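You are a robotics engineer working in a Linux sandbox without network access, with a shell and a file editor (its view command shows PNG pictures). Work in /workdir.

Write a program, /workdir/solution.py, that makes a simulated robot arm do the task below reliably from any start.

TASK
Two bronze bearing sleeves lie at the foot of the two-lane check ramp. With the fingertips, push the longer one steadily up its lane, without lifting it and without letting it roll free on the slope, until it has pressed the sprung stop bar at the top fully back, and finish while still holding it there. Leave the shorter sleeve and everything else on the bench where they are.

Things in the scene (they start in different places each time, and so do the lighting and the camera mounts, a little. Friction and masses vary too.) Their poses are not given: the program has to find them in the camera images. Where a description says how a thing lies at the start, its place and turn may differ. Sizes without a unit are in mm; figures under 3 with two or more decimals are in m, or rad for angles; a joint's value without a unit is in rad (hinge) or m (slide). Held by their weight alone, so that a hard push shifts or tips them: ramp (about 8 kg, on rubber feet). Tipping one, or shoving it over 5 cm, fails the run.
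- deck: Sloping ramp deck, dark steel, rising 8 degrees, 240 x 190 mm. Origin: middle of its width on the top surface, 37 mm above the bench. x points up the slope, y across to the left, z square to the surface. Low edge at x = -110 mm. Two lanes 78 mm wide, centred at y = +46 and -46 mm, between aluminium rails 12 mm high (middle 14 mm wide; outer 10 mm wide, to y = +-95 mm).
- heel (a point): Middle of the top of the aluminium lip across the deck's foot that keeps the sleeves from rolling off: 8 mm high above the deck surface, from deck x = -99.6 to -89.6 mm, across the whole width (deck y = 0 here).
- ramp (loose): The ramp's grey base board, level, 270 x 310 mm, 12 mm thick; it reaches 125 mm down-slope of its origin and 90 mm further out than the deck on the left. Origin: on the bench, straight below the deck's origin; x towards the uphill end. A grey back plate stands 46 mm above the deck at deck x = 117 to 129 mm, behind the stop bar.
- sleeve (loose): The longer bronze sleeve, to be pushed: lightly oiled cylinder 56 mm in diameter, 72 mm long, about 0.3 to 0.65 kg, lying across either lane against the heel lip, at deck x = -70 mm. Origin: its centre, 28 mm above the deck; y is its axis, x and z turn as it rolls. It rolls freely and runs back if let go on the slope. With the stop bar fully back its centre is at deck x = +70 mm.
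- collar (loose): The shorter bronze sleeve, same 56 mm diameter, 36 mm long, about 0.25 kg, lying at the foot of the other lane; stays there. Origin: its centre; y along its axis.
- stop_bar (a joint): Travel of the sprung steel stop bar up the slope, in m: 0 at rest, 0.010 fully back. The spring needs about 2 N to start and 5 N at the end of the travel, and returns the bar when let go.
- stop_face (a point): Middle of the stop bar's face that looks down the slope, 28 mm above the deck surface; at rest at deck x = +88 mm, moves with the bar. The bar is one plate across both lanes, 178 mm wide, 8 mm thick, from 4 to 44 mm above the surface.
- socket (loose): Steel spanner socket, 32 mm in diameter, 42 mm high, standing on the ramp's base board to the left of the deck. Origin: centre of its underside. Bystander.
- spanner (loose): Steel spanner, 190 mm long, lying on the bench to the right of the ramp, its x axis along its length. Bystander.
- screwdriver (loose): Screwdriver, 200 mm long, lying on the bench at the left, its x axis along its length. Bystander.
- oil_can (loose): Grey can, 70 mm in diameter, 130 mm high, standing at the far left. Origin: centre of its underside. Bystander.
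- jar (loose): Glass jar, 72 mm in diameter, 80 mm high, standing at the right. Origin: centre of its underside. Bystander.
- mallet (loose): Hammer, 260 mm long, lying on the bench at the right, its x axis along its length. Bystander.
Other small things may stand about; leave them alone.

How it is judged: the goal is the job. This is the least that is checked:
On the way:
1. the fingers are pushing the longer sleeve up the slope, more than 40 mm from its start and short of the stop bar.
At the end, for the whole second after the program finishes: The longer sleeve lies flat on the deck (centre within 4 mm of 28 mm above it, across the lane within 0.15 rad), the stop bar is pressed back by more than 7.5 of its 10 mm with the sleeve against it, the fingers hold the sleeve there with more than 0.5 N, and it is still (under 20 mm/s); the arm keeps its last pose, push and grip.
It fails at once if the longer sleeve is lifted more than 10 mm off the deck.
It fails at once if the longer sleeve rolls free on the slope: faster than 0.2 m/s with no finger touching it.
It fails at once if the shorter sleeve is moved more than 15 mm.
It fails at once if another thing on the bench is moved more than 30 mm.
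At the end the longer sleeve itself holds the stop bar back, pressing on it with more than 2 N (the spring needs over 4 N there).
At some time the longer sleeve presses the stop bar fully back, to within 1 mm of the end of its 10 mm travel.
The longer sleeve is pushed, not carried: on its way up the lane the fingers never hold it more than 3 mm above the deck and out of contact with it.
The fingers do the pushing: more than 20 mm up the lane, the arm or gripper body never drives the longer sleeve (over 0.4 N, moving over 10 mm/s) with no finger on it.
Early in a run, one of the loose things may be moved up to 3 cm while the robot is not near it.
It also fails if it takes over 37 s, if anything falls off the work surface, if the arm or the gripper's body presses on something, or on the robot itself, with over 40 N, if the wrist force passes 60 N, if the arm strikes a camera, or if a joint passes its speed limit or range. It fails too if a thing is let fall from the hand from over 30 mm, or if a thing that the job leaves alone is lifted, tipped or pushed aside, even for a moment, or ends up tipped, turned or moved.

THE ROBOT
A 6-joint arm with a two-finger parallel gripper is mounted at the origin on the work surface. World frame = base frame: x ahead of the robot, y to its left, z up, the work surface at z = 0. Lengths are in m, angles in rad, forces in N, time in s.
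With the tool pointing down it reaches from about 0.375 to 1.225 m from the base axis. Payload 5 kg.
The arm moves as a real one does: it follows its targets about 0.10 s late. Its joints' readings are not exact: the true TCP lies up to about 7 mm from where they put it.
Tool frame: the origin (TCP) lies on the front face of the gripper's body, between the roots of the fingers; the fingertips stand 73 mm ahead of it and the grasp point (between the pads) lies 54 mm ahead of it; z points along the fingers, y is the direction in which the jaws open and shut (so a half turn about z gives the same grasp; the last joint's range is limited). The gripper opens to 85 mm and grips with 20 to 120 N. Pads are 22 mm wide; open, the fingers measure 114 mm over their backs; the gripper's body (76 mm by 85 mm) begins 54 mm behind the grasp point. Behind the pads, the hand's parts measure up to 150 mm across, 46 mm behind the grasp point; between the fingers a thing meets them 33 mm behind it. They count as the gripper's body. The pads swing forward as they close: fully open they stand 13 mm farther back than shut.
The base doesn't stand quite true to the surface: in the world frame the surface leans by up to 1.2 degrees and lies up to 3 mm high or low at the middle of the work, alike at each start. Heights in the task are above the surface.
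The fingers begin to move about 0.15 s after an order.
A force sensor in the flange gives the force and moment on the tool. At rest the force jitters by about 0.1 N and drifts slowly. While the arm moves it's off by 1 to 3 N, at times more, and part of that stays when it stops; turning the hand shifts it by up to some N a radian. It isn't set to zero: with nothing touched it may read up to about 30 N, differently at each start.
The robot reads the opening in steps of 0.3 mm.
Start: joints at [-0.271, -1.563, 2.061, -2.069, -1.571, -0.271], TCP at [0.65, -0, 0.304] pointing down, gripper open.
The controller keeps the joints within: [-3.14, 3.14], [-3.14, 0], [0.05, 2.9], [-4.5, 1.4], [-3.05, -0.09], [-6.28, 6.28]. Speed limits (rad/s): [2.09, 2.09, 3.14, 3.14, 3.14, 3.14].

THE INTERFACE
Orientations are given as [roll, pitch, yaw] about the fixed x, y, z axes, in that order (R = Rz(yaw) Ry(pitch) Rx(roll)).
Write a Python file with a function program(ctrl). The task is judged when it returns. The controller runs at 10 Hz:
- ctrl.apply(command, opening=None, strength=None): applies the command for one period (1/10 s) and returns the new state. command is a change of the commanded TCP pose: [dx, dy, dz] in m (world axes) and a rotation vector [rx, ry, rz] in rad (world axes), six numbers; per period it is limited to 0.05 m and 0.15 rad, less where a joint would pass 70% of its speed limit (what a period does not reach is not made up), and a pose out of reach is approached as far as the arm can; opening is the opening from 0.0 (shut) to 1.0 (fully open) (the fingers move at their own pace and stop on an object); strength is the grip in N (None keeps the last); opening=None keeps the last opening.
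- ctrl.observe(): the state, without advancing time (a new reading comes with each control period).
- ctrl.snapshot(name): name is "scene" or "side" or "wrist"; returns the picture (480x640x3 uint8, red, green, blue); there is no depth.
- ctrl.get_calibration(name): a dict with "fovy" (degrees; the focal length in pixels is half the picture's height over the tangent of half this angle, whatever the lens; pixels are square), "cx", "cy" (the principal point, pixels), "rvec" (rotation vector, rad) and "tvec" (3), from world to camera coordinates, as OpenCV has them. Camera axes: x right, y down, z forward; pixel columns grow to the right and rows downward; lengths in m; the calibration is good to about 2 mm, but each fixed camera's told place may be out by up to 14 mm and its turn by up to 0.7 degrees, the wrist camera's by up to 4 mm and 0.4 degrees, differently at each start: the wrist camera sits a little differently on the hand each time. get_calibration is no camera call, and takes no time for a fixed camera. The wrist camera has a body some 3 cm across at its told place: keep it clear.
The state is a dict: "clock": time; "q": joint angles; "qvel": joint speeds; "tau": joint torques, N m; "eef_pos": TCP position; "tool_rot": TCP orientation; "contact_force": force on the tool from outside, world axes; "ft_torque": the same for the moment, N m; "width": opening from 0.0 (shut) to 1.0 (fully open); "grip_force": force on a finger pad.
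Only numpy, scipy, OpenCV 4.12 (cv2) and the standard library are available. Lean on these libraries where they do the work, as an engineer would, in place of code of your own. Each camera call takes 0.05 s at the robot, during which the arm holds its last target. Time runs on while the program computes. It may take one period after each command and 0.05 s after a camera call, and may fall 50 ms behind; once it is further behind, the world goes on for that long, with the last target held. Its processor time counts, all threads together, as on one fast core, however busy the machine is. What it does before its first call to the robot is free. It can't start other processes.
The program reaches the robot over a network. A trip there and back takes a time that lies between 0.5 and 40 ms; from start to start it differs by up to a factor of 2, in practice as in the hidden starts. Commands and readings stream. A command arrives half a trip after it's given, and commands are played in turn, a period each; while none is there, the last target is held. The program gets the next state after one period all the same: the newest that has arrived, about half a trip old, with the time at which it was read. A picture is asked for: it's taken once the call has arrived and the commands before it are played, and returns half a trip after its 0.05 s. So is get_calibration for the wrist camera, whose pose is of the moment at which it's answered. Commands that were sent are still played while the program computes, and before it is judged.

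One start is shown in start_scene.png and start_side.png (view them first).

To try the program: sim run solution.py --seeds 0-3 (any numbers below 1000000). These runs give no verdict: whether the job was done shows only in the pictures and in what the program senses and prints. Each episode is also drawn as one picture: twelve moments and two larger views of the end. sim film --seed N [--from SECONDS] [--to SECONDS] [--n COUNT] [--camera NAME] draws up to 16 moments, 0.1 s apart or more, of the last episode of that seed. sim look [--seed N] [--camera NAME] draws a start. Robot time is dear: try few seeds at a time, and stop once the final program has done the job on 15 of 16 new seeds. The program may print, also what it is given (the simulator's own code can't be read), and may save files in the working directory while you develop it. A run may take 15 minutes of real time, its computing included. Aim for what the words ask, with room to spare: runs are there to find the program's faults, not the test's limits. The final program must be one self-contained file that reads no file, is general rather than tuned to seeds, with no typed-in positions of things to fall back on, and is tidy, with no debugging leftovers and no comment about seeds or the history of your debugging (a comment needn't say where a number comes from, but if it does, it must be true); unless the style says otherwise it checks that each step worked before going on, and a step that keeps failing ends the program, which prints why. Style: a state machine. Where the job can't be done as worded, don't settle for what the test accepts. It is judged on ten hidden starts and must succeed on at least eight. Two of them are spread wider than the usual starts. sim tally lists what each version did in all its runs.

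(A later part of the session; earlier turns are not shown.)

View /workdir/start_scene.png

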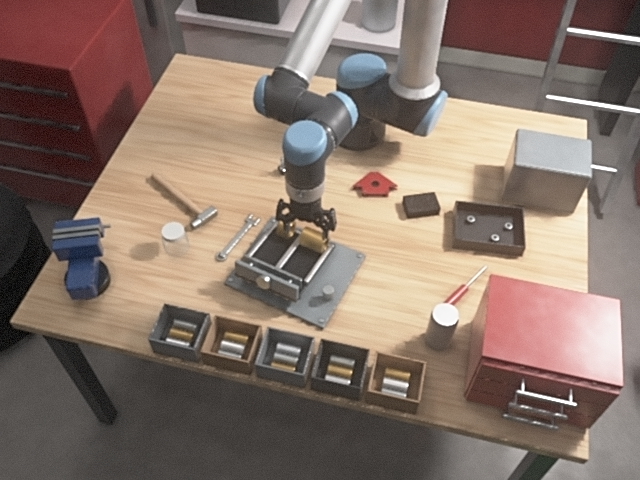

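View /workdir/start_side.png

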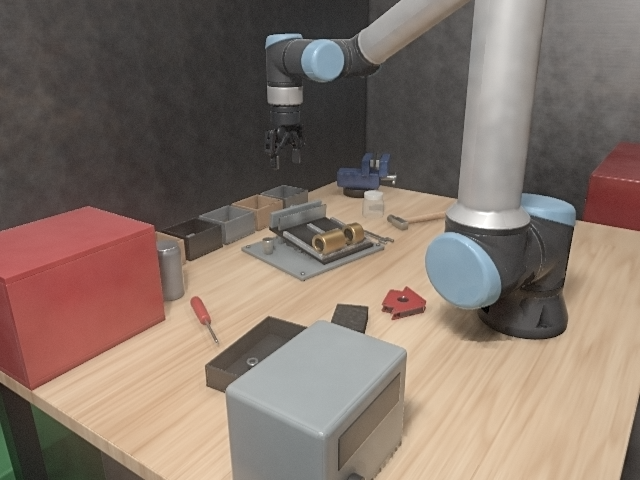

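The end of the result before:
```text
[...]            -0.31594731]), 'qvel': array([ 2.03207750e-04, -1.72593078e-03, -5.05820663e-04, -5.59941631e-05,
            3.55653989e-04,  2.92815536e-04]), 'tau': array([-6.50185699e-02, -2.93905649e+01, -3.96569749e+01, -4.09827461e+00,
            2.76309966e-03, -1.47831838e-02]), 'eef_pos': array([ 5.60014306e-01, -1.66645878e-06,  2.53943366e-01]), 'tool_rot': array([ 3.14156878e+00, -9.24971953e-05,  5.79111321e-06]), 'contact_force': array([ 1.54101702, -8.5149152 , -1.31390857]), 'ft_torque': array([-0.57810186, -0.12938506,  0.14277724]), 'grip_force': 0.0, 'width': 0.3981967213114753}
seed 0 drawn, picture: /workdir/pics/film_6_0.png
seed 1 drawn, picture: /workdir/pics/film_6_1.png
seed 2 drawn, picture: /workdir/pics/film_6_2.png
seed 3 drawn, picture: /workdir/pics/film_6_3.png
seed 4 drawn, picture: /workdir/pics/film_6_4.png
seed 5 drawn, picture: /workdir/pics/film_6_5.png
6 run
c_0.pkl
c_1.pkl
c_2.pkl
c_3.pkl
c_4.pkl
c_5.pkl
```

```bash
cd /workdir; python3 -c "
import cv2,numpy as np,pickle
D=[pickle.load(open(f'data/c_{i}.pkl','rb')) for i in range(6)]
for k in (3,4):
  im=[d[k][1][...,::-1] for d in D]
  cv2.imwrite(f'/tmp/v{k}.png',np.vstack([np.hstack(im[:3]),np.hstack(im[3:])]))
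for d in D:
  for k in range(3):
    c=d[k][2];R=cv2.Rodrigues(c['rvec'])[0];print(d[k][0],(-R.T@c['tvec']).round(4),R[2].round(3),c['fovy'],c['cx'],c['cy'])
"
```

View /tmp/v3.png

View /tmp/v4.png

```text
wrist [0.7258 0.0126 0.3737] [-0.295  0.    -0.956] 69.60510433036542 314.736565553859 245.19145795909694
scene [1.6164 0.2347 1.5048] [-0.605 -0.149 -0.782] 40.41771412782053 312.16001477546627 234.28118089142276
side [-0.2409  1.1158  0.5966] [ 0.517 -0.776 -0.362] 47.60229849400719 326.59114161577764 235.74084841573156
wrist [0.7258 0.0126 0.3737] [-0.295  0.    -0.956] 69.60510433036542 314.736565553859 245.19145795909694
scene [1.5862 0.2674 1.4916] [-0.594 -0.157 -0.789] 40.41771412782053 312.16001477546627 234.28118089142276
side [-0.237   1.1283  0.6029] [ 0.523 -0.78  -0.345] 47.60229849400719 326.59114161577764 235.74084841573156
wrist [0.7258 0.0126 0.3737] [-0.295  0.    -0.956] 69.60510433036542 314.736565553859 245.19145795909694
scene [1.6039 0.2578 1.4976] [-0.581 -0.167 -0.797] 40.41771412782053 312.16001477546627 234.28118089142276
side [-0.2243  1.1124  0.5933] [ 0.503 -0.79  -0.351] 47.60229849400719 326.59114161577764 235.74084841573156
wrist [0.7258 0.0126 0.3737] [-0.295  0.    -0.956] 69.60510433036542 314.736565553859 245.19145795909694
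scene [1.6058 0.269  1.4927] [-0.595 -0.181 -0.783] 40.41771412782053 312.16001477546627 234.28118089142276
side [-0.2237  1.134   0.593 ] [ 0.508 -0.786 -0.353] 47.60229849400719 326.59114161577764 235.74084841573156
wrist [0.7258 0.0126 0.3737] [-0.295  0.    -0.956] 69.60510433036542 314.736565553859 245.19145795909694
scene [1.6285 0.2572 1.4936] [-0.624 -0.169 -0.763] 40.41771412782053 312.16001477546627 234.28118089142276
side [-0.2481  1.1211  0.5918] [ 0.526 -0.77  -0.36 ] 47.60229849400719 326.59114161577764 235.74084841573156
wrist [0.7258 0.0126 0.3737] [-0.295  0.    -0.956] 69.60510433036542 314.736565553859 245.19145795909694
scene [1.6323 0.261  1.4978] [-0.604 -0.18  -0.776] 40.41771412782053 312.16001477546627 234.28118089142276
side [-0.2385  1.1113  0.6162] [ 0.514 -0.778 -0.362] 47.60229849400719 326.59114161577764 235.74084841573156
```

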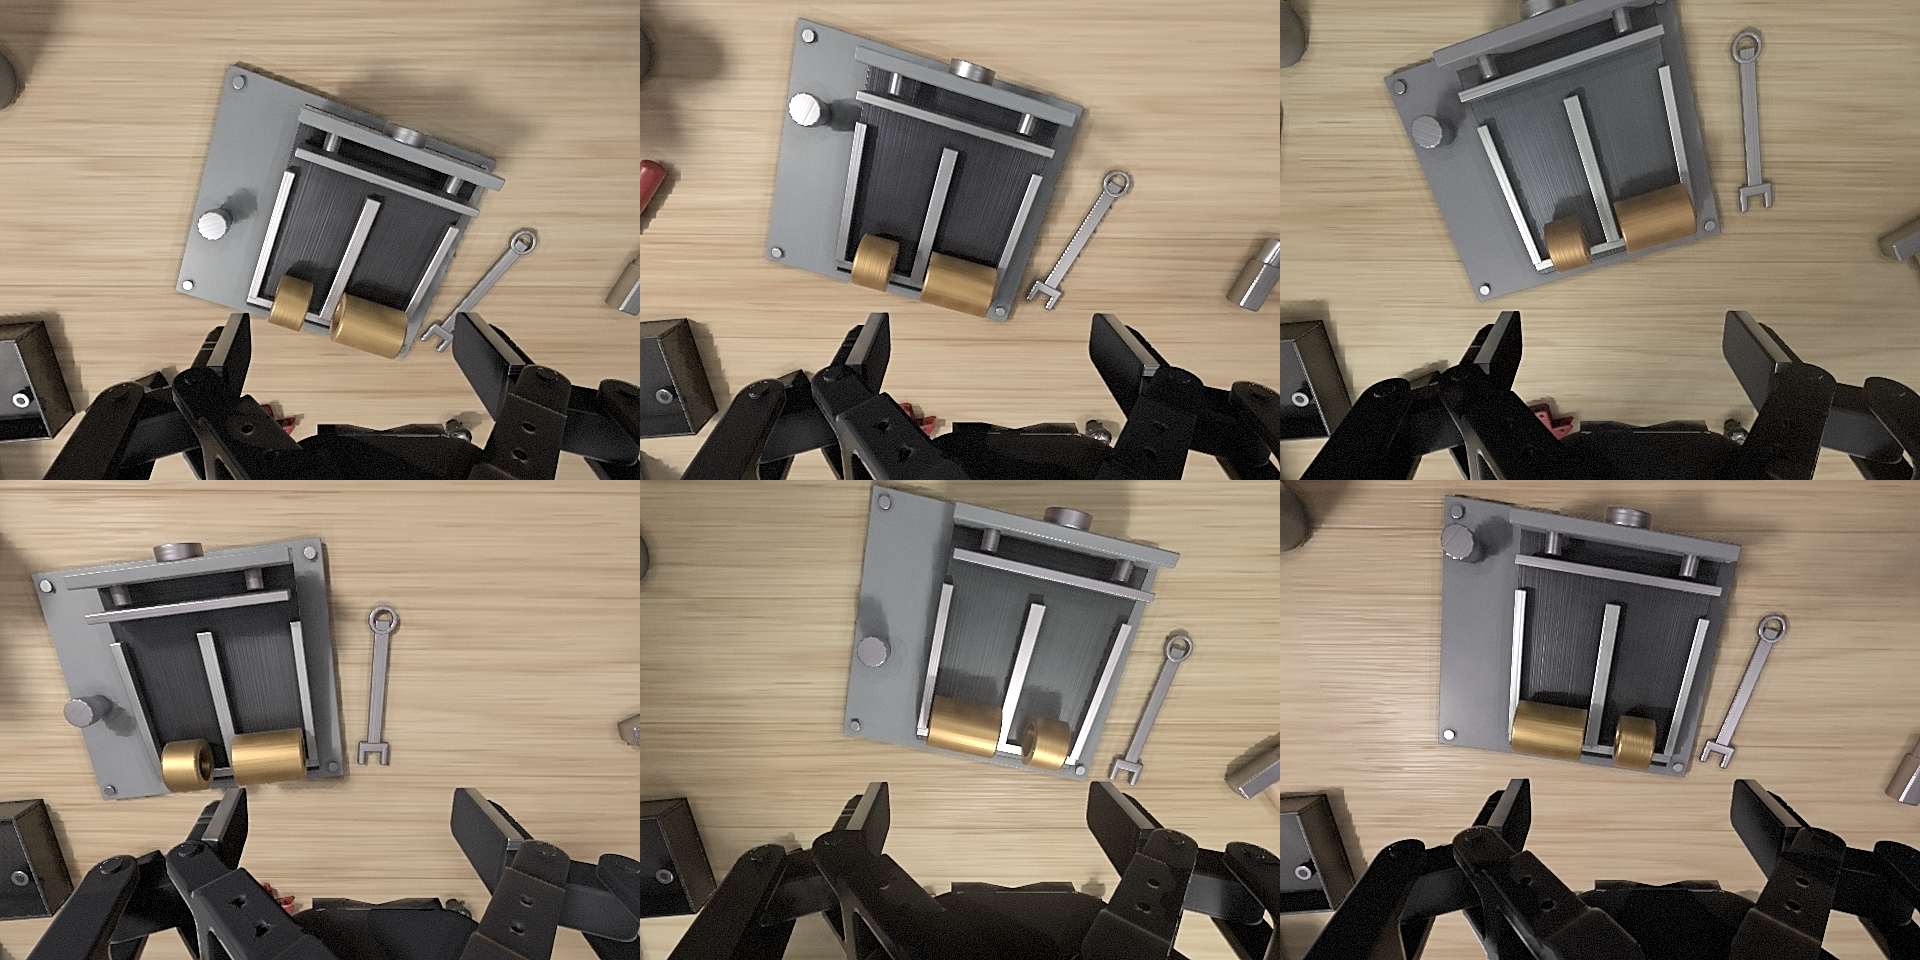

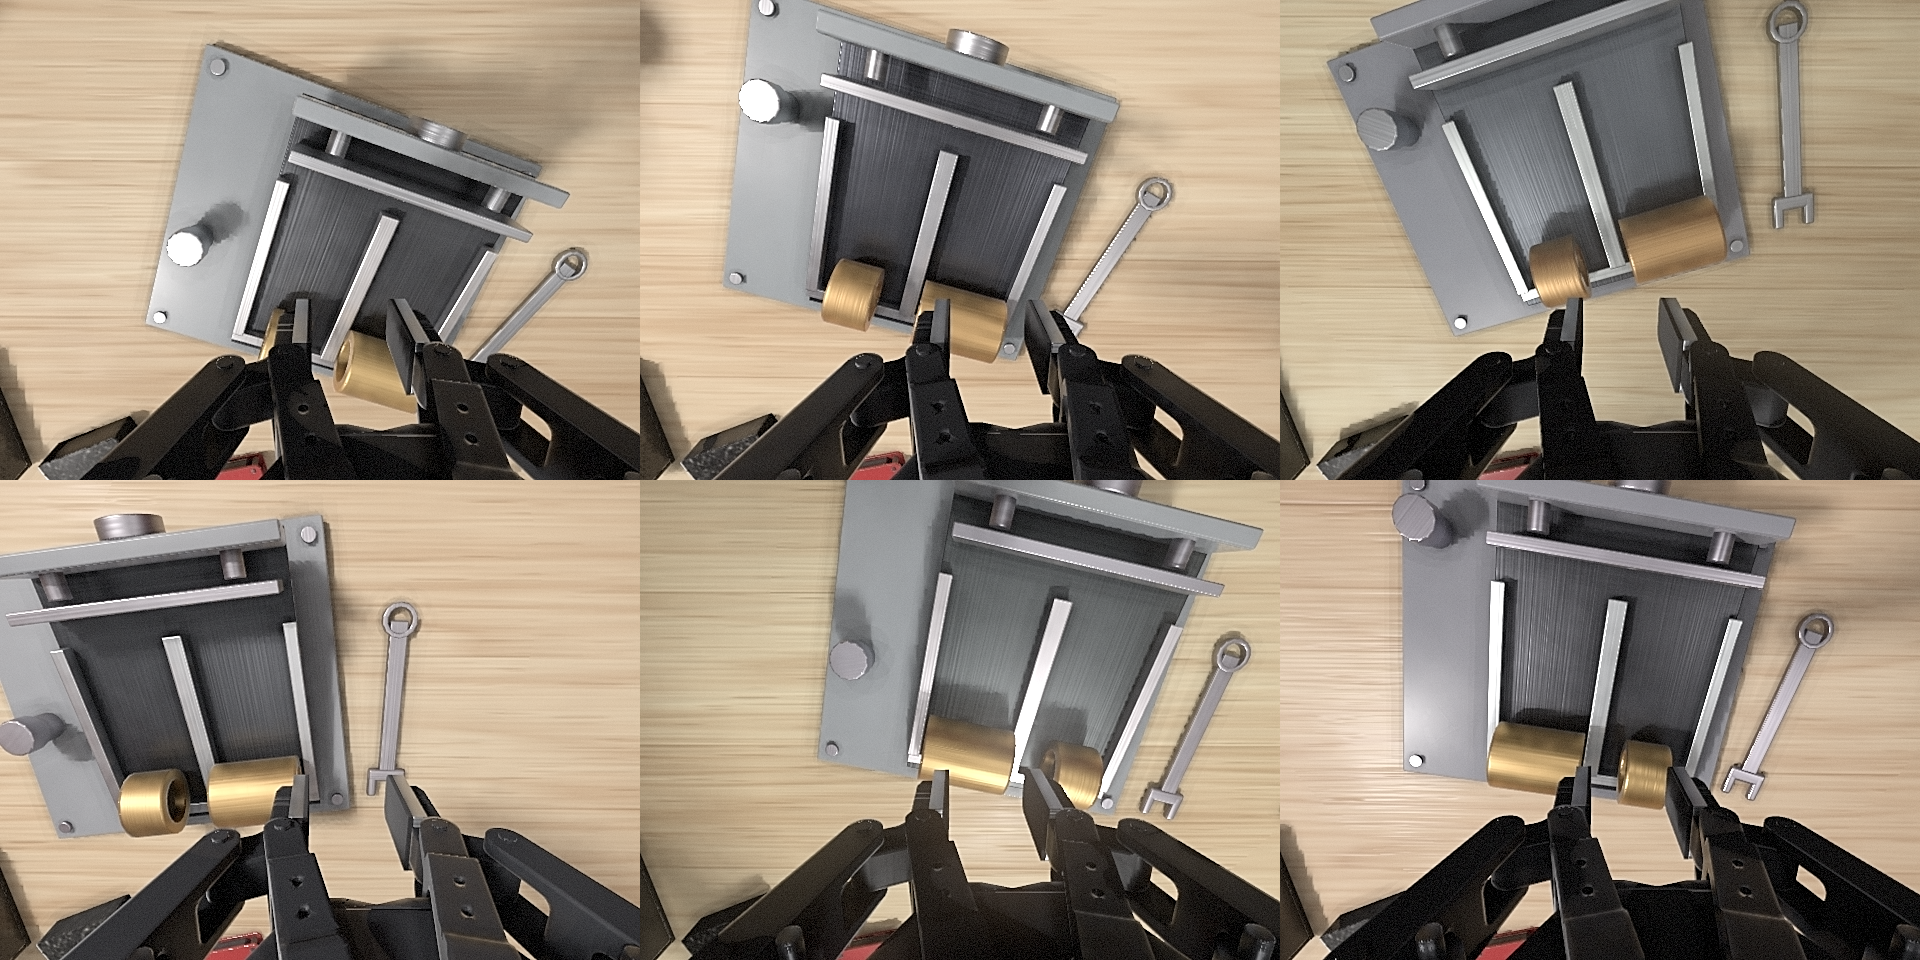

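```bash
cd /workdir; cat > vis.py <<'E'
import cv2
import numpy as np
from scipy.ndimage import map_coordinates
from scipy.optimize import least_squares
from scipy.spatial.transform import Rotation

# Ramp geometry, in the deck's frame unless said otherwise (m, rad).
SLOPE = np.radians(8.0)
DECK_HEIGHT = 0.037
BOARD_X, BOARD_Y, BOARD_TOP = (-0.125, 0.145), (-0.125, 0.185), 0.012  # ramp frame
RAILS_Y = ((-0.095, -0.085), (-0.007, 0.007), (0.085, 0.095))
RAIL_TOP = 0.012
RAIL_CLEAR_X = (-0.035, 0.050)  # the stretch of rail that neither sleeves nor bar hide
LANES_Y = (0.046, -0.046)
LANE_WIDTH = 0.078
BAR_X, BAR_HALF_WIDTH, BAR_TOP, BAR_TRAVEL = (0.088, 0.096), 0.089, 0.044, 0.010
RADIUS, LONG, SHORT = 0.028, 0.072, 0.036
START_X, END_X = -0.070, 0.070


def transform(rotation, position):
    T = np.eye(4)
    T[:3, :3], T[:3, 3] = rotation.as_matrix(), position
    return T


def mapped(T, points):
    return np.asarray(points) @ T[:3, :3].T + T[:3, 3]


RAMP_FROM_DECK = transform(Rotation.from_euler("y", -SLOPE), [0, 0, DECK_HEIGHT])


def ramp_frame(pose):
    """World from ramp, for a pose [x, y, z, roll, pitch, yaw]."""
    return transform(Rotation.from_euler("xyz", pose[3:]), pose[:3])


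def deck_frame(pose):
    return ramp_frame(pose) @ RAMP_FROM_DECK


class View:
    """A calibrated picture, as log brightness and warmth (red over blue) maps."""

    def __init__(self, image, calibration):
        focal = image.shape[0] / 2 / np.tan(np.radians(calibration["fovy"]) / 2)
        K = np.array([[focal, 0, calibration["cx"]], [0, focal, calibration["cy"]], [0, 0, 1]])
        camera = transform(Rotation.from_rotvec(calibration["rvec"]), calibration["tvec"])
        self.P = K @ camera[:3]
        self.eye = np.linalg.inv(camera)[:3, 3]
        rgb = cv2.GaussianBlur(image.astype(np.float32), (0, 0), 0.8)
        total = rgb.sum(axis=2) + 30
        self.light = total / 765
        self.warmth = (rgb[..., 0] - rgb[..., 2]) / total

    def project(self, points):
        h = points @ self.P[:, :3].T + self.P[:, 3]
        return h[..., :2] / h[..., 2:]

    def sample(self, layer, pixels):
        return map_coordinates(layer, [pixels[..., 1], pixels[..., 0]], order=1, cval=np.nan)

    def plan(self, layer, frame, height, cell, size):
        """The layer seen from straight above on a level plane, centred on frame."""
        half = cell * (size - 1) / 2
        grid = np.array([[cell, 0, -half], [0, cell, -half], [0, 0, height], [0, 0, 1]])
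        return cv2.warpPerspective(layer, self.P @ frame @ grid, (size, size),
                                   flags=cv2.INTER_LINEAR | cv2.WARP_INVERSE_MAP,
                                   borderValue=float(layer.mean()))


def search_ramp(view):
    """Rough ramp pose and its score (0 to 1): matches the grey board and the bright rails."""
    cell, size, half = 0.004, 220, 52
    x, y = np.meshgrid(*[np.arange(-half, half + 1) * cell] * 2)
    board = (x > BOARD_X[0]) & (x < BOARD_X[1]) & (y > BOARD_Y[0]) & (y < BOARD_Y[1])
    board = cv2.GaussianBlur(1 - board.astype(np.float32), (0, 0), 1.5)
    rails = sum((y > low) & (y < high) for low, high in RAILS_Y).astype(np.float32)
    rails = cv2.GaussianBlur(rails, (0, 0), 0.8)
    mx, my = half - 13, half - 26
    rails = rails[my:-my, mx:-mx]

    axis = view.P[2, :3]
    centre = view.eye - axis * view.eye[2] / axis[2]
    light = cv2.GaussianBlur(view.light, (0, 0), 1.5)
    best = (-1.0, None)
    for yaw in np.radians(np.arange(-90, 91, 3)):
        frame = ramp_frame([*centre, 0, 0, yaw])
        warm = view.plan(view.warmth, frame, BOARD_TOP, cell, size)
        bright = view.plan(light, frame, DECK_HEIGHT + RAIL_TOP, cell, size)[my:-my, mx:-mx]
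        score = (cv2.matchTemplate(warm, board, cv2.TM_CCOEFF_NORMED)
                 + cv2.matchTemplate(bright, rails, cv2.TM_CCOEFF_NORMED)) / 2
        _, peak, _, corner = cv2.minMaxLoc(score)
        if peak > best[0]:
            offset = (np.array(corner) + half - (size - 1) / 2) * cell
            best = (peak, np.array([*mapped(frame, [*offset, 0]), 0, 0, yaw]))
    return best[1], best[0]
E
cat > t1.py <<'E'
from vis import *
import pickle,time
out=[]
for i in range(6):
    d=pickle.load(open(f'data/c_{i}.pkl','rb'))
    for k in (0,3,4):
        v=View(d[k][1],d[k][2]); t=time.process_time(); p,s=search_ramp(v); print(i,k,p.round(3),round(s,2),time.process_time()-t)
        if k==3:
            im=d[k][1][...,::-1].copy()
            o=v.plan(im,deck_frame(p),0.012,0.0007,600)
            for xx in range(-150,151,50):
                u=int(xx/0.7+299.5); cv2.line(o,(u,290),(u,310),(0,0,255),1)
            out.append(o)
cv2.imwrite('/tmp/o.png',np.vstack([np.hstack(out[:3]),np.hstack(out[3:])]))
E
python3 t1.py
```

View /tmp/o.png

```text
0 0 [ 0.524 -0.028  0.     0.     0.    -0.314] 0.61 0.27003499100000017
0 3 [ 0.523 -0.028  0.     0.     0.    -0.367] 0.72 0.2581963279999999
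0 4 [ 0.525 -0.028  0.     0.     0.    -0.314] 0.65 0.25542133200000006
1 0 [ 0.576  0.032  0.     0.     0.    -0.262] 0.69 0.26091621
1 3 [ 0.572  0.032  0.     0.     0.    -0.262] 0.74 0.26427692300000016
1 4 [ 0.574  0.032  0.     0.     0.    -0.314] 0.66 0.2660121150000001
2 0 [0.622 0.023 0.    0.    0.    0.314] 0.58 0.2599828249999998
2 3 [0.62  0.021 0.    0.    0.    0.314] 0.7 0.2594813680000003
2 4 [0.623 0.022 0.    0.    0.    0.314] 0.61 0.24143276100000044
3 0 [0.568 0.117 0.    0.    0.    0.157] 0.64 0.25092701699999953
3 3 [0.566 0.116 0.    0.    0.    0.157] 0.69 0.17961353000000013
3 4 [0.571 0.115 0.    0.    0.    0.105] 0.61 0.17412129399999987
4 0 [ 0.594 -0.055  0.     0.     0.    -0.209] 0.66 0.17589767700000003
4 3 [ 0.589 -0.055  0.     0.     0.    -0.209] 0.76 0.17756193499999995
4 4 [ 0.597 -0.056  0.     0.     0.    -0.209] 0.7 0.17988280700000026
5 0 [ 0.595  0.005  0.     0.     0.    -0.157] 0.67 0.17765720399999996
5 3 [ 0.593  0.006  0.     0.     0.    -0.157] 0.68 0.2054241069999998
5 4 [ 0.598  0.005  0.     0.     0.    -0.157] 0.61 0.17650191599999943
```

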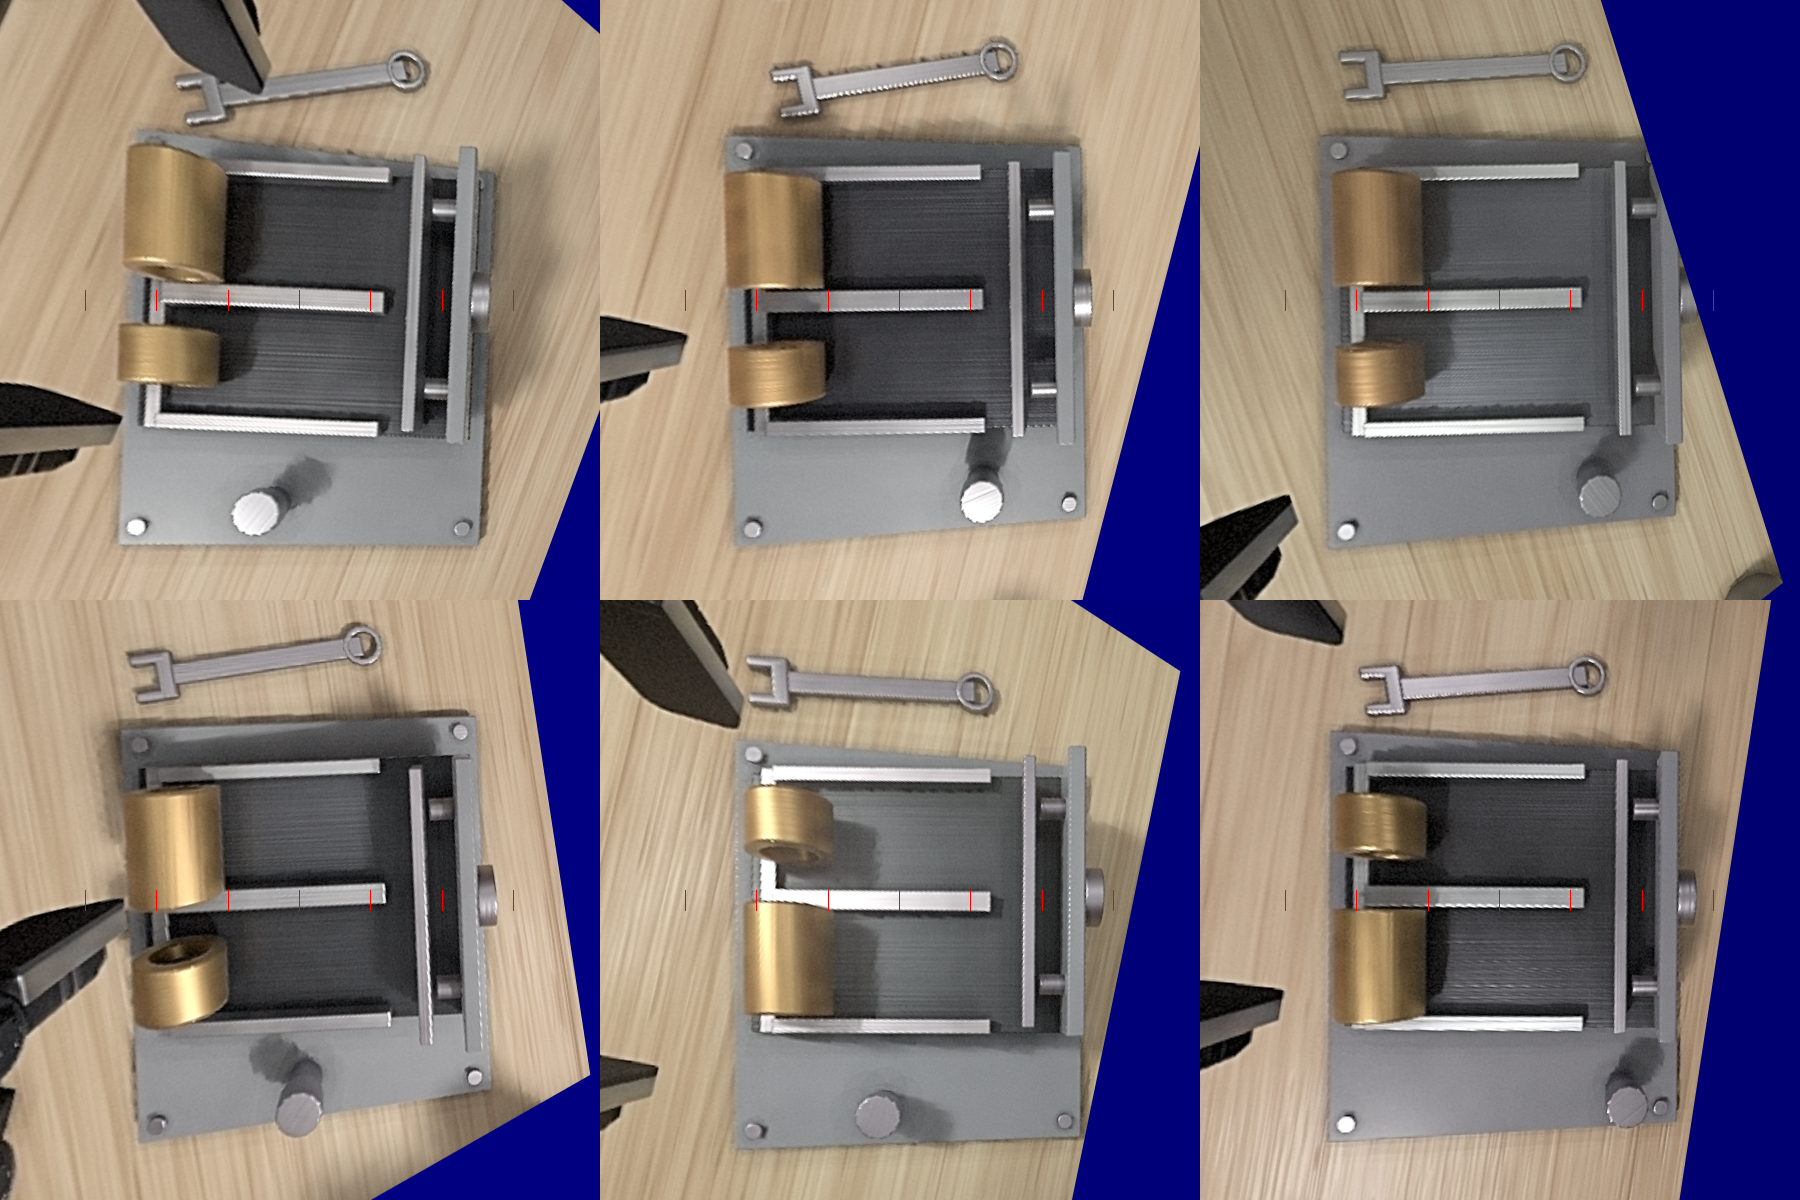

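```bash
cd /workdir; cat >> vis.py <<'E'


def edge_model():
    """Points on the ramp's edges (ramp frame), their outward normals, and which are the board's."""
    rows = []

    def add(frame, start, end, outward, on_board):
        count = max(3, int(np.linalg.norm(np.subtract(end, start)) / 0.006))
        for point in mapped(frame, np.linspace(start, end, count)):
            rows.append([*point, *frame[:3, :3] @ outward, on_board])

    for low, high in RAILS_Y:
        for y, side in ((low, -1), (high, 1)):
            add(RAMP_FROM_DECK, [RAIL_CLEAR_X[0], y, RAIL_TOP], [RAIL_CLEAR_X[1], y, RAIL_TOP],
                [0, side, 0], False)
    for x, side in zip(BAR_X, (-1, 1)):
        add(RAMP_FROM_DECK, [x, -0.08, BAR_TOP], [x, 0.08, BAR_TOP], [side, 0, 0], False)
    for x, side in zip(BOARD_X, (-1, 1)):
        add(np.eye(4), [x, 0.105, BOARD_TOP], [x, BOARD_Y[1] - 0.005, BOARD_TOP], [side, 0, 0], True)
    for y, side in zip(BOARD_Y, (-1, 1)):
        add(np.eye(4), [BOARD_X[0] + 0.01, y, BOARD_TOP], [BOARD_X[1] - 0.01, y, BOARD_TOP],
            [0, side, 0], True)
    rows = np.array(rows)
    return rows[:, :3], rows[:, 3:6], rows[:, 6] > 0


EDGE_POINTS, EDGE_NORMALS, EDGE_ON_BOARD = edge_model()


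def find_edges(view, pose, reach):
    """Looks up to reach pixels across each model edge: indices, edge pixels, picture normals."""
    frame = ramp_frame(pose)
    pixels = view.project(mapped(frame, EDGE_POINTS))
    along = view.project(mapped(frame, EDGE_POINTS + 0.001 * np.cross(EDGE_NORMALS, RAMP_FROM_DECK[:3,2]))) - pixels
    across = view.project(mapped(frame, EDGE_POINTS + 0.001 * EDGE_NORMALS)) - pixels
    along /= np.linalg.norm(along, axis=1, keepdims=True)
    across -= along * np.sum(across * along, axis=1, keepdims=True)
    across /= np.linalg.norm(across, axis=1, keepdims=True)
    steps = np.arange(-reach, reach + 0.1, 0.25)
    grid = (pixels[:, None, None] + steps[:, None, None] * across[:, None, None]
            + np.array([-2, 0, 2])[:, None] * along[:, None, None])
    profile = np.where(EDGE_ON_BOARD[:, None], view.sample(view.warmth, grid).mean(axis=2),
                       -view.sample(view.light, grid).mean(axis=2))
    rise = np.nan_to_num(np.gradient(profile, steps, axis=1))
    peak = rise.argmax(axis=1)
    found = np.flatnonzero((rise.max(axis=1) > 0.01) & (peak > 0) & (peak < len(steps) - 1))
    return found, (pixels + steps[peak, None] * across)[found], across[found]


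def fit_ramp(view, pose):
    """Refines the ramp pose on its edges; also returns the share of edge points that agree."""
    for reach in (10, 6, 3, 3):
        found, pixels, normals = find_edges(view, pose, reach)

        def misses(p):
            seen = view.project(mapped(ramp_frame(p), EDGE_POINTS[found]))
            return np.sum((seen - pixels) * normals, axis=1)

        def residuals(p):
            return np.concatenate([misses(p), p[2:5] / [0.02, 0.01, 0.01]])

        pose = least_squares(residuals, pose, loss="soft_l1", f_scale=0.5, x_scale=0.01,max_nfev=15).x
    return pose, np.sum(np.abs(misses(pose)) < 1.5) / len(EDGE_POINTS)
E
cat > t2.py <<'E'
from vis import *
import pickle,time
out=[]
for i in range(6):
    d=pickle.load(open(f'data/c_{i}.pkl','rb'))
    for k in (0,3,4):
        v=View(d[k][1],d[k][2]); p,s=search_ramp(v);t=time.process_time();p,q=fit_ramp(v,p); print(i,k,(p[:3]*1000).round(1),np.degrees(p[3:]).round(2),round(q,2),round(time.process_time()-t,2))
        if k==3 and i<4:
            im=cv2.resize(d[k][1][...,::-1],None,fx=2,fy=2,interpolation=cv2.INTER_CUBIC)
            f,px,n=find_edges(v,p,3); m=v.project(mapped(ramp_frame(p),EDGE_POINTS))
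            for a in m: cv2.circle(im,tuple((a*2+.5).round().astype(int)),1,(0,0,255),-1)
            for a,b in zip(m[f],px): cv2.line(im,tuple((a*2+.5).round().astype(int)),tuple((a*2+.5+(b-a)*16).round().astype(int)),(0,255,0),1)
            x0=[250,200,150,0][i]
            out.append(im[:760,x0:x0+850])
cv2.imwrite('/tmp/o.png',np.vstack([np.hstack(out[:2]),np.hstack(out[2:])]))
E
python3 t2.py
```

View /tmp/o.png

```text
0 0 [515.  -27.3  -3.3] [ -0.18   0.62 -18.53] 0.86 0.06
0 3 [514.9 -27.5  -4.6] [ -0.09   0.88 -18.45] 0.98 0.06
0 4 [517.4 -28.8  -3.4] [ -0.39   2.46 -18.05] 0.79 0.07
1 0 [571.3  32.2  -4.7] [ -0.89   3.28 -15.22] 0.71 0.07
1 3 [564.1  33.6  -7.1] [ -0.81   0.87 -15.87] 1.0 0.07
1 4 [577.5  30.2  -5.5] [ -0.93   0.71 -15.89] 0.75 0.08
2 0 [612.   18.4  -5.3] [-0.12  0.89 16.78] 0.95 0.07
2 3 [614.9  18.7  -5.6] [-0.15  2.96 17.19] 0.81 0.08
2 4 [621.9  21.   -5.4] [-0.09  0.65 16.62] 0.7 0.06
3 0 [559.4 114.6  -2. ] [-0.33  0.9   6.72] 0.85 0.07
3 3 [559.4 114.1  -3.5] [-0.26  0.92  6.66] 0.98 0.07
3 4 [566.6 115.   -2.2] [-0.37  0.42  6.47] 0.73 0.07
4 0 [586.1 -56.1  -9.1] [ -0.13   0.74 -11.74] 0.86 0.06
4 3 [586.4 -56.3 -10.3] [ -0.11   1.   -11.72] 0.99 0.07
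4 4 [597.  -58.6  -9.4] [ -0.21   0.51 -11.68] 0.64 0.06
5 0 [586.    5.1  -7.9] [-0.57  0.45 -8.48] 0.95 0.07
5 3 [586.3   4.1  -8.9] [-0.57  0.7  -8.48] 0.99 0.06
5 4 [596.3   2.9  -8.2] [-0.47  0.47 -8.43] 0.71 0.07
```

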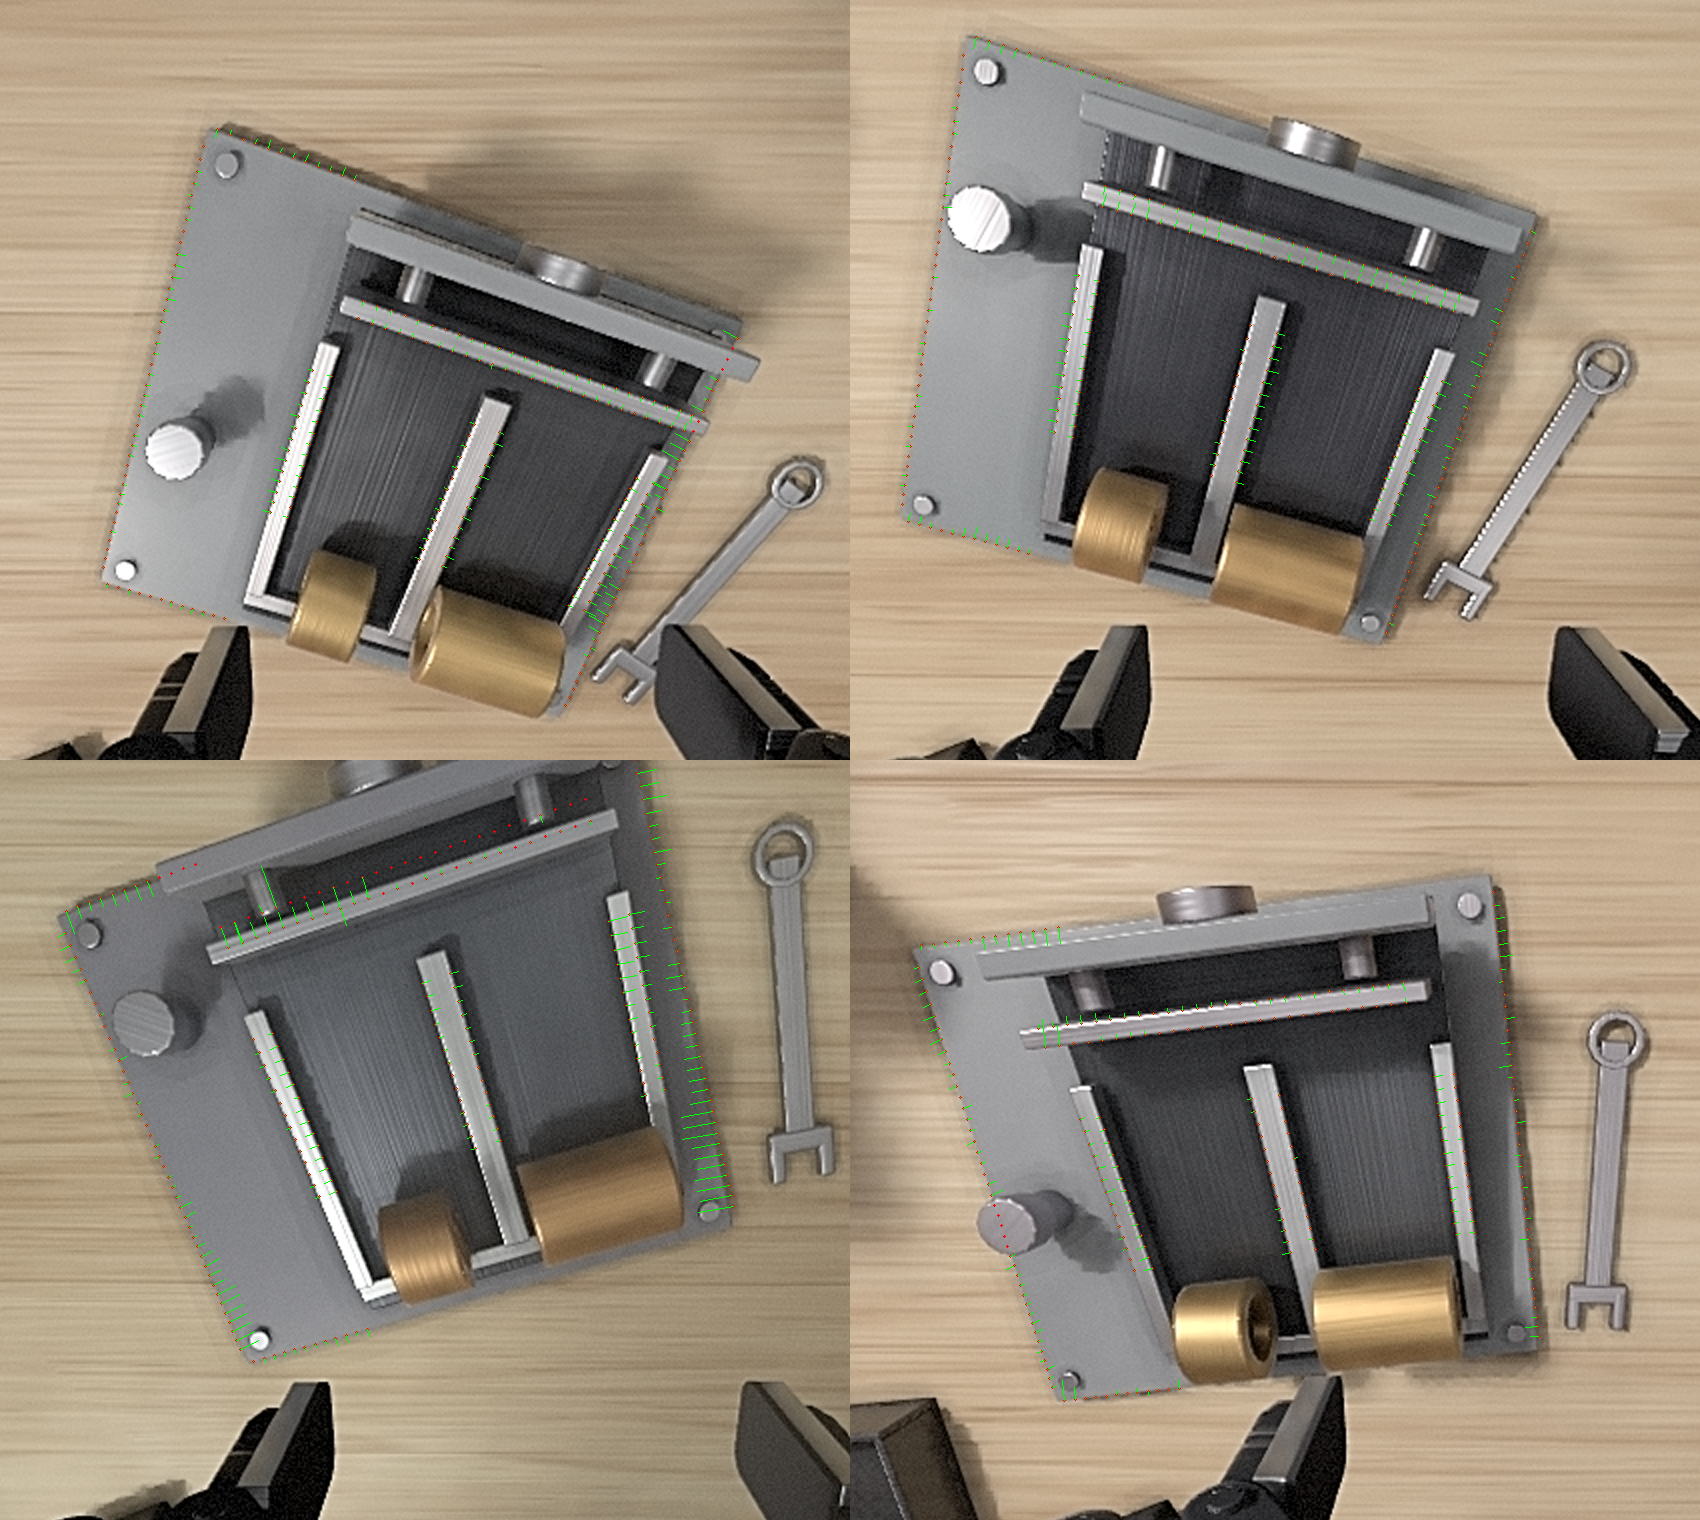

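```bash
cd /workdir; python3 - <<'E'
s=open('vis.py').read()
s=s.replace('''"""A calibrated picture, as log brightness''','''"""A calibrated picture, as brightness''')
i=s.index('def edge_model')
s=s[:i]+'''def edge_model():
    """Points on the ramp's edges (ramp frame): place, direction, outward normal, on the board?"""
    rows = []

    def add(frame, start, end, outward, on_board=False):
        span = np.subtract(end, start)
        length = np.linalg.norm(span)
        along, outward = frame[:3, :3] @ span / length, frame[:3, :3] @ outward
        for point in mapped(frame, np.linspace(start, end, int(length / 0.006))):
            rows.append([*point, *along, *outward, on_board])

    for rail in RAILS_Y:
        for y, side in zip(rail, (-1, 1)):
            add(RAMP_FROM_DECK, *[[x, y, RAIL_TOP] for x in RAIL_CLEAR_X], [0, side, 0])
    for x, side in zip(BAR_X, (-1, 1)):
        add(RAMP_FROM_DECK, [x, -0.08, BAR_TOP], [x, 0.08, BAR_TOP], [side, 0, 0])
    for x, side in zip(BOARD_X, (-1, 1)):
        add(np.eye(4), [x, 0.115, BOARD_TOP], [x, 0.180, BOARD_TOP], [side, 0, 0], True)
    for y, side in zip(BOARD_Y, (-1, 1)):
        add(np.eye(4), [-0.115, y, BOARD_TOP], [0.135, y, BOARD_TOP], [0, side, 0], True)
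    rows = np.array(rows)
    return rows[:, :3], rows[:, 3:6], rows[:, 6:9], rows[:, 9] > 0


EDGE_POINTS, EDGE_ALONG, EDGE_OUTWARD, EDGE_ON_BOARD = edge_model()


def unit(vectors):
    return vectors / np.linalg.norm(vectors, axis=-1, keepdims=True)


def find_edges(view, pose, reach):
    """Looks up to reach pixels across each model edge: indices, edge pixels, picture normals."""
    frame = ramp_frame(pose)
    pixels = view.project(mapped(frame, EDGE_POINTS))
    along = unit(view.project(mapped(frame, EDGE_POINTS + 0.001 * EDGE_ALONG)) - pixels)
    across = view.project(mapped(frame, EDGE_POINTS + 0.001 * EDGE_OUTWARD)) - pixels
    across = unit(across - along * np.sum(across * along, axis=1, keepdims=True))
    steps = np.arange(-reach, reach + 0.1, 0.25)
    grid = (pixels[:, None, None] + steps[:, None, None] * across[:, None, None]
            + np.array([-2, 0, 2])[:, None] * along[:, None, None])
    # Outwards, the board gives way to warmer wood, and rails and bar to darker metal.
    profile = np.where(EDGE_ON_BOARD[:, None], view.sample(view.warmth, grid).mean(axis=2),
                       -view.sample(view.light, grid).mean(axis=2))
    rise = np.nan_to_num(np.gradient(profile, steps, axis=1))
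    peak = rise.argmax(axis=1)
    found = np.flatnonzero((rise.max(axis=1) > 0.01) & (peak > 0) & (peak < len(steps) - 1))
    return found, (pixels + steps[peak, None] * across)[found], across[found]


def fit_edges(view, pose):
    """Refines a ramp pose on its edges; also returns the share of edge points that agree."""
    def misses(p):
        seen = view.project(mapped(ramp_frame(p), EDGE_POINTS[found]))
        return np.sum((seen - pixels) * normals, axis=1)

    def residuals(p):
        return np.concatenate([misses(p), p[2:5] / [0.02, 0.01, 0.01]])  # the bench is near level

    for reach in (10, 6, 3, 3):
        found, pixels, normals = find_edges(view, pose, reach)
        pose = least_squares(residuals, pose, loss="soft_l1", f_scale=0.5, x_scale=0.01,
                             max_nfev=12).x
    return pose, np.sum(np.abs(misses(pose)) < 1.5) / len(EDGE_POINTS)


def locate_ramp(view):
    """Ramp pose and share of agreeing edges. The search is least sure along the lanes."""
    rough = search_ramp(view)
    uphill = np.array([np.cos(rough[5]), np.sin(rough[5]), 0, 0, 0, 0])
    fits = [fit_edges(view, rough + shift * uphill) for shift in (-0.016, -0.008, 0.0, 0.008)]
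    return max(fits, key=lambda fit: fit[1])


def measure_sleeve(view, deck, lane):
    """The bronze at the foot of a lane: its length, and its centre's deck x and y."""
    def warmth(x, y, z):
        points = np.stack(np.broadcast_arrays(x, y, z), axis=-1)
        return np.nan_to_num(view.sample(view.warmth, view.project(mapped(deck, points))))

    # The uphill flank of a sleeve is seen against the grey deck, not against the wood.
    y = lane + np.arange(-LANE_WIDTH / 2 - 0.004, LANE_WIDTH / 2 + 0.004, 0.0005)
    turn = np.radians(np.arange(30, 61, 5))[:, None]
    flank = warmth(START_X + RADIUS * np.sin(turn), y, RADIUS * (1 + np.cos(turn))).mean(axis=0)
    grey = np.median(warmth(0.02, y, 0.0))
    if flank.max() - grey < 0.08:
        return 0.0, np.nan, np.nan
    level = (np.percentile(flank, 80) + grey) / 2
    bronze = y[flank > level]

    # The ray that grazes the uphill side passes one radius from the axis.
    x = START_X + np.arange(0.0, 0.07, 0.0005)
    ahead = np.median(warmth(x[:, None], bronze, RADIUS), axis=1)
    outline = x[np.sum(ahead > level) - 1]
    eye = mapped(np.linalg.inv(deck), view.eye)
    slant = np.arctan2(outline - eye[0], eye[2] - RADIUS)
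    return len(bronze) * 0.0005, outline - RADIUS / np.cos(slant), bronze.mean()
'''
s=s.replace('"""Rough ramp pose and its score (0 to 1): matches','"""Rough ramp pose: matches').replace("return best[1], best[0]","return best[1]")
open('vis.py','w').write(s)
E
cat > t2.py <<'E'
from vis import *
import pickle,time
for i in range(6):
    d=pickle.load(open(f'data/c_{i}.pkl','rb'))
    for k in (0,3,4):
        v=View(d[k][1],d[k][2]);t=time.process_time();p,q=locate_ramp(v); print(i,k,(p[:3]*1000).round(1),np.degrees(p[3:]).round(2),round(q,2),round(time.process_time()-t,2),[(np.array(measure_sleeve(v,deck_frame(p),l))*1000).round(1) for l in LANES_Y])
E
python3 t2.py
```

```text
0 0 [514.9 -27.2  -3.3] [ -0.16   0.69 -18.54] 0.87 0.33 [array([ 45. , -69.9,  47.2]), array([ 80.5, -69.4, -43.7])]
0 3 [514.9 -27.4  -4.6] [ -0.09   0.93 -18.47] 0.98 0.32 [array([ 40.5, -70.6,  47.5]), array([ 77.5, -68.6, -42. ])]
0 4 [514.8 -27.7  -4. ] [ -0.16   0.95 -18.49] 0.91 0.32 [array([ 43. , -70.1,  42. ]), array([ 47.5, -68. , -27. ])]
1 0 [563.8  34.5  -6.3] [ -0.79   0.65 -15.9 ] 0.98 0.34 [array([ 44.5, -38.4,  46.5]), array([ 78. , -69.1, -43.7])]
1 3 [564.   33.6  -7.2] [ -0.81   0.88 -15.86] 1.0 0.32 [array([ 44.5, -69. ,  44.5]), array([ 75.5, -69. , -45.5])]
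1 4 [564.1  34.1  -6.5] [ -0.74   0.83 -15.85] 0.93 0.37 [array([ 45. , -69.4,  44.3]), array([ 62.5, -68.9, -48.8])]
2 0 [611.9  18.4  -5.2] [-0.13  0.93 16.79] 0.95 0.35 [array([ 46.5, -73.6,  42. ]), array([ 74. , -72.1, -47.7])]
2 3 [612.2  17.9  -6.6] [-0.07  1.14 16.78] 0.98 0.49 [array([ 40. , -73.4,  43.3]), array([ 75. , -71.3, -46.7])]
2 4 [612.4  18.2  -5.9] [ 0.02  1.1  16.86] 0.93 0.47 [array([ 42.5, -73.4,  43. ]), array([ 75. , -72.4, -46.7])]
3 0 [559.5 114.6  -2. ] [-0.32  0.84  6.72] 0.86 0.39 [array([ 24. , -77.1,  57.1]), array([ 66.5, -70.2, -54. ])]
3 3 [559.5 114.1  -3.5] [-0.26  0.89  6.67] 0.97 0.36 [array([ 57. , -71.7,  36.8]), array([ 77.5, -71.7, -47.5])]
3 4 [559.6 114.1  -2.9] [-0.29  0.85  6.56] 0.89 0.34 [array([ 60. , -73.6,  34.3]), array([ 73.5, -71. , -44. ])]
4 0 [586.1 -56.1  -9.1] [ -0.14   0.75 -11.75] 0.86 0.48 [array([ 74. , -75.5,  48.3]), array([ 52.5, -77.6, -39.7])]
4 3 [586.4 -56.3 -10.3] [ -0.1    1.02 -11.72] 0.99 0.49 [array([ 73.5, -72.2,  47.5]), array([ 49. , -73.2, -39.2])]
4 4 [586.5 -56.2  -9.6] [ -0.18   1.1  -11.73] 0.92 0.47 [array([ 72.5, -72.9,  47.5]), array([ 54. , -74. , -41.2])]
5 0 [586.    5.1  -8. ] [-0.57  0.44 -8.5 ] 0.96 0.5 [array([ 57.5, -70.2,  37.5]), array([ 46.5, -70.7, -41.5])]
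5 3 [586.3   4.1  -8.9] [-0.55  0.72 -8.49] 1.0 0.5 [array([ 73. , -72.2,  44.8]), array([ 45. , -72.7, -42.2])]
5 4 [586.2   4.4  -8.3] [-0.53  0.76 -8.46] 0.92 0.51 [array([ 73. , -72.6,  45.3]), array([ 43.5, -72.6, -40.5])]
```

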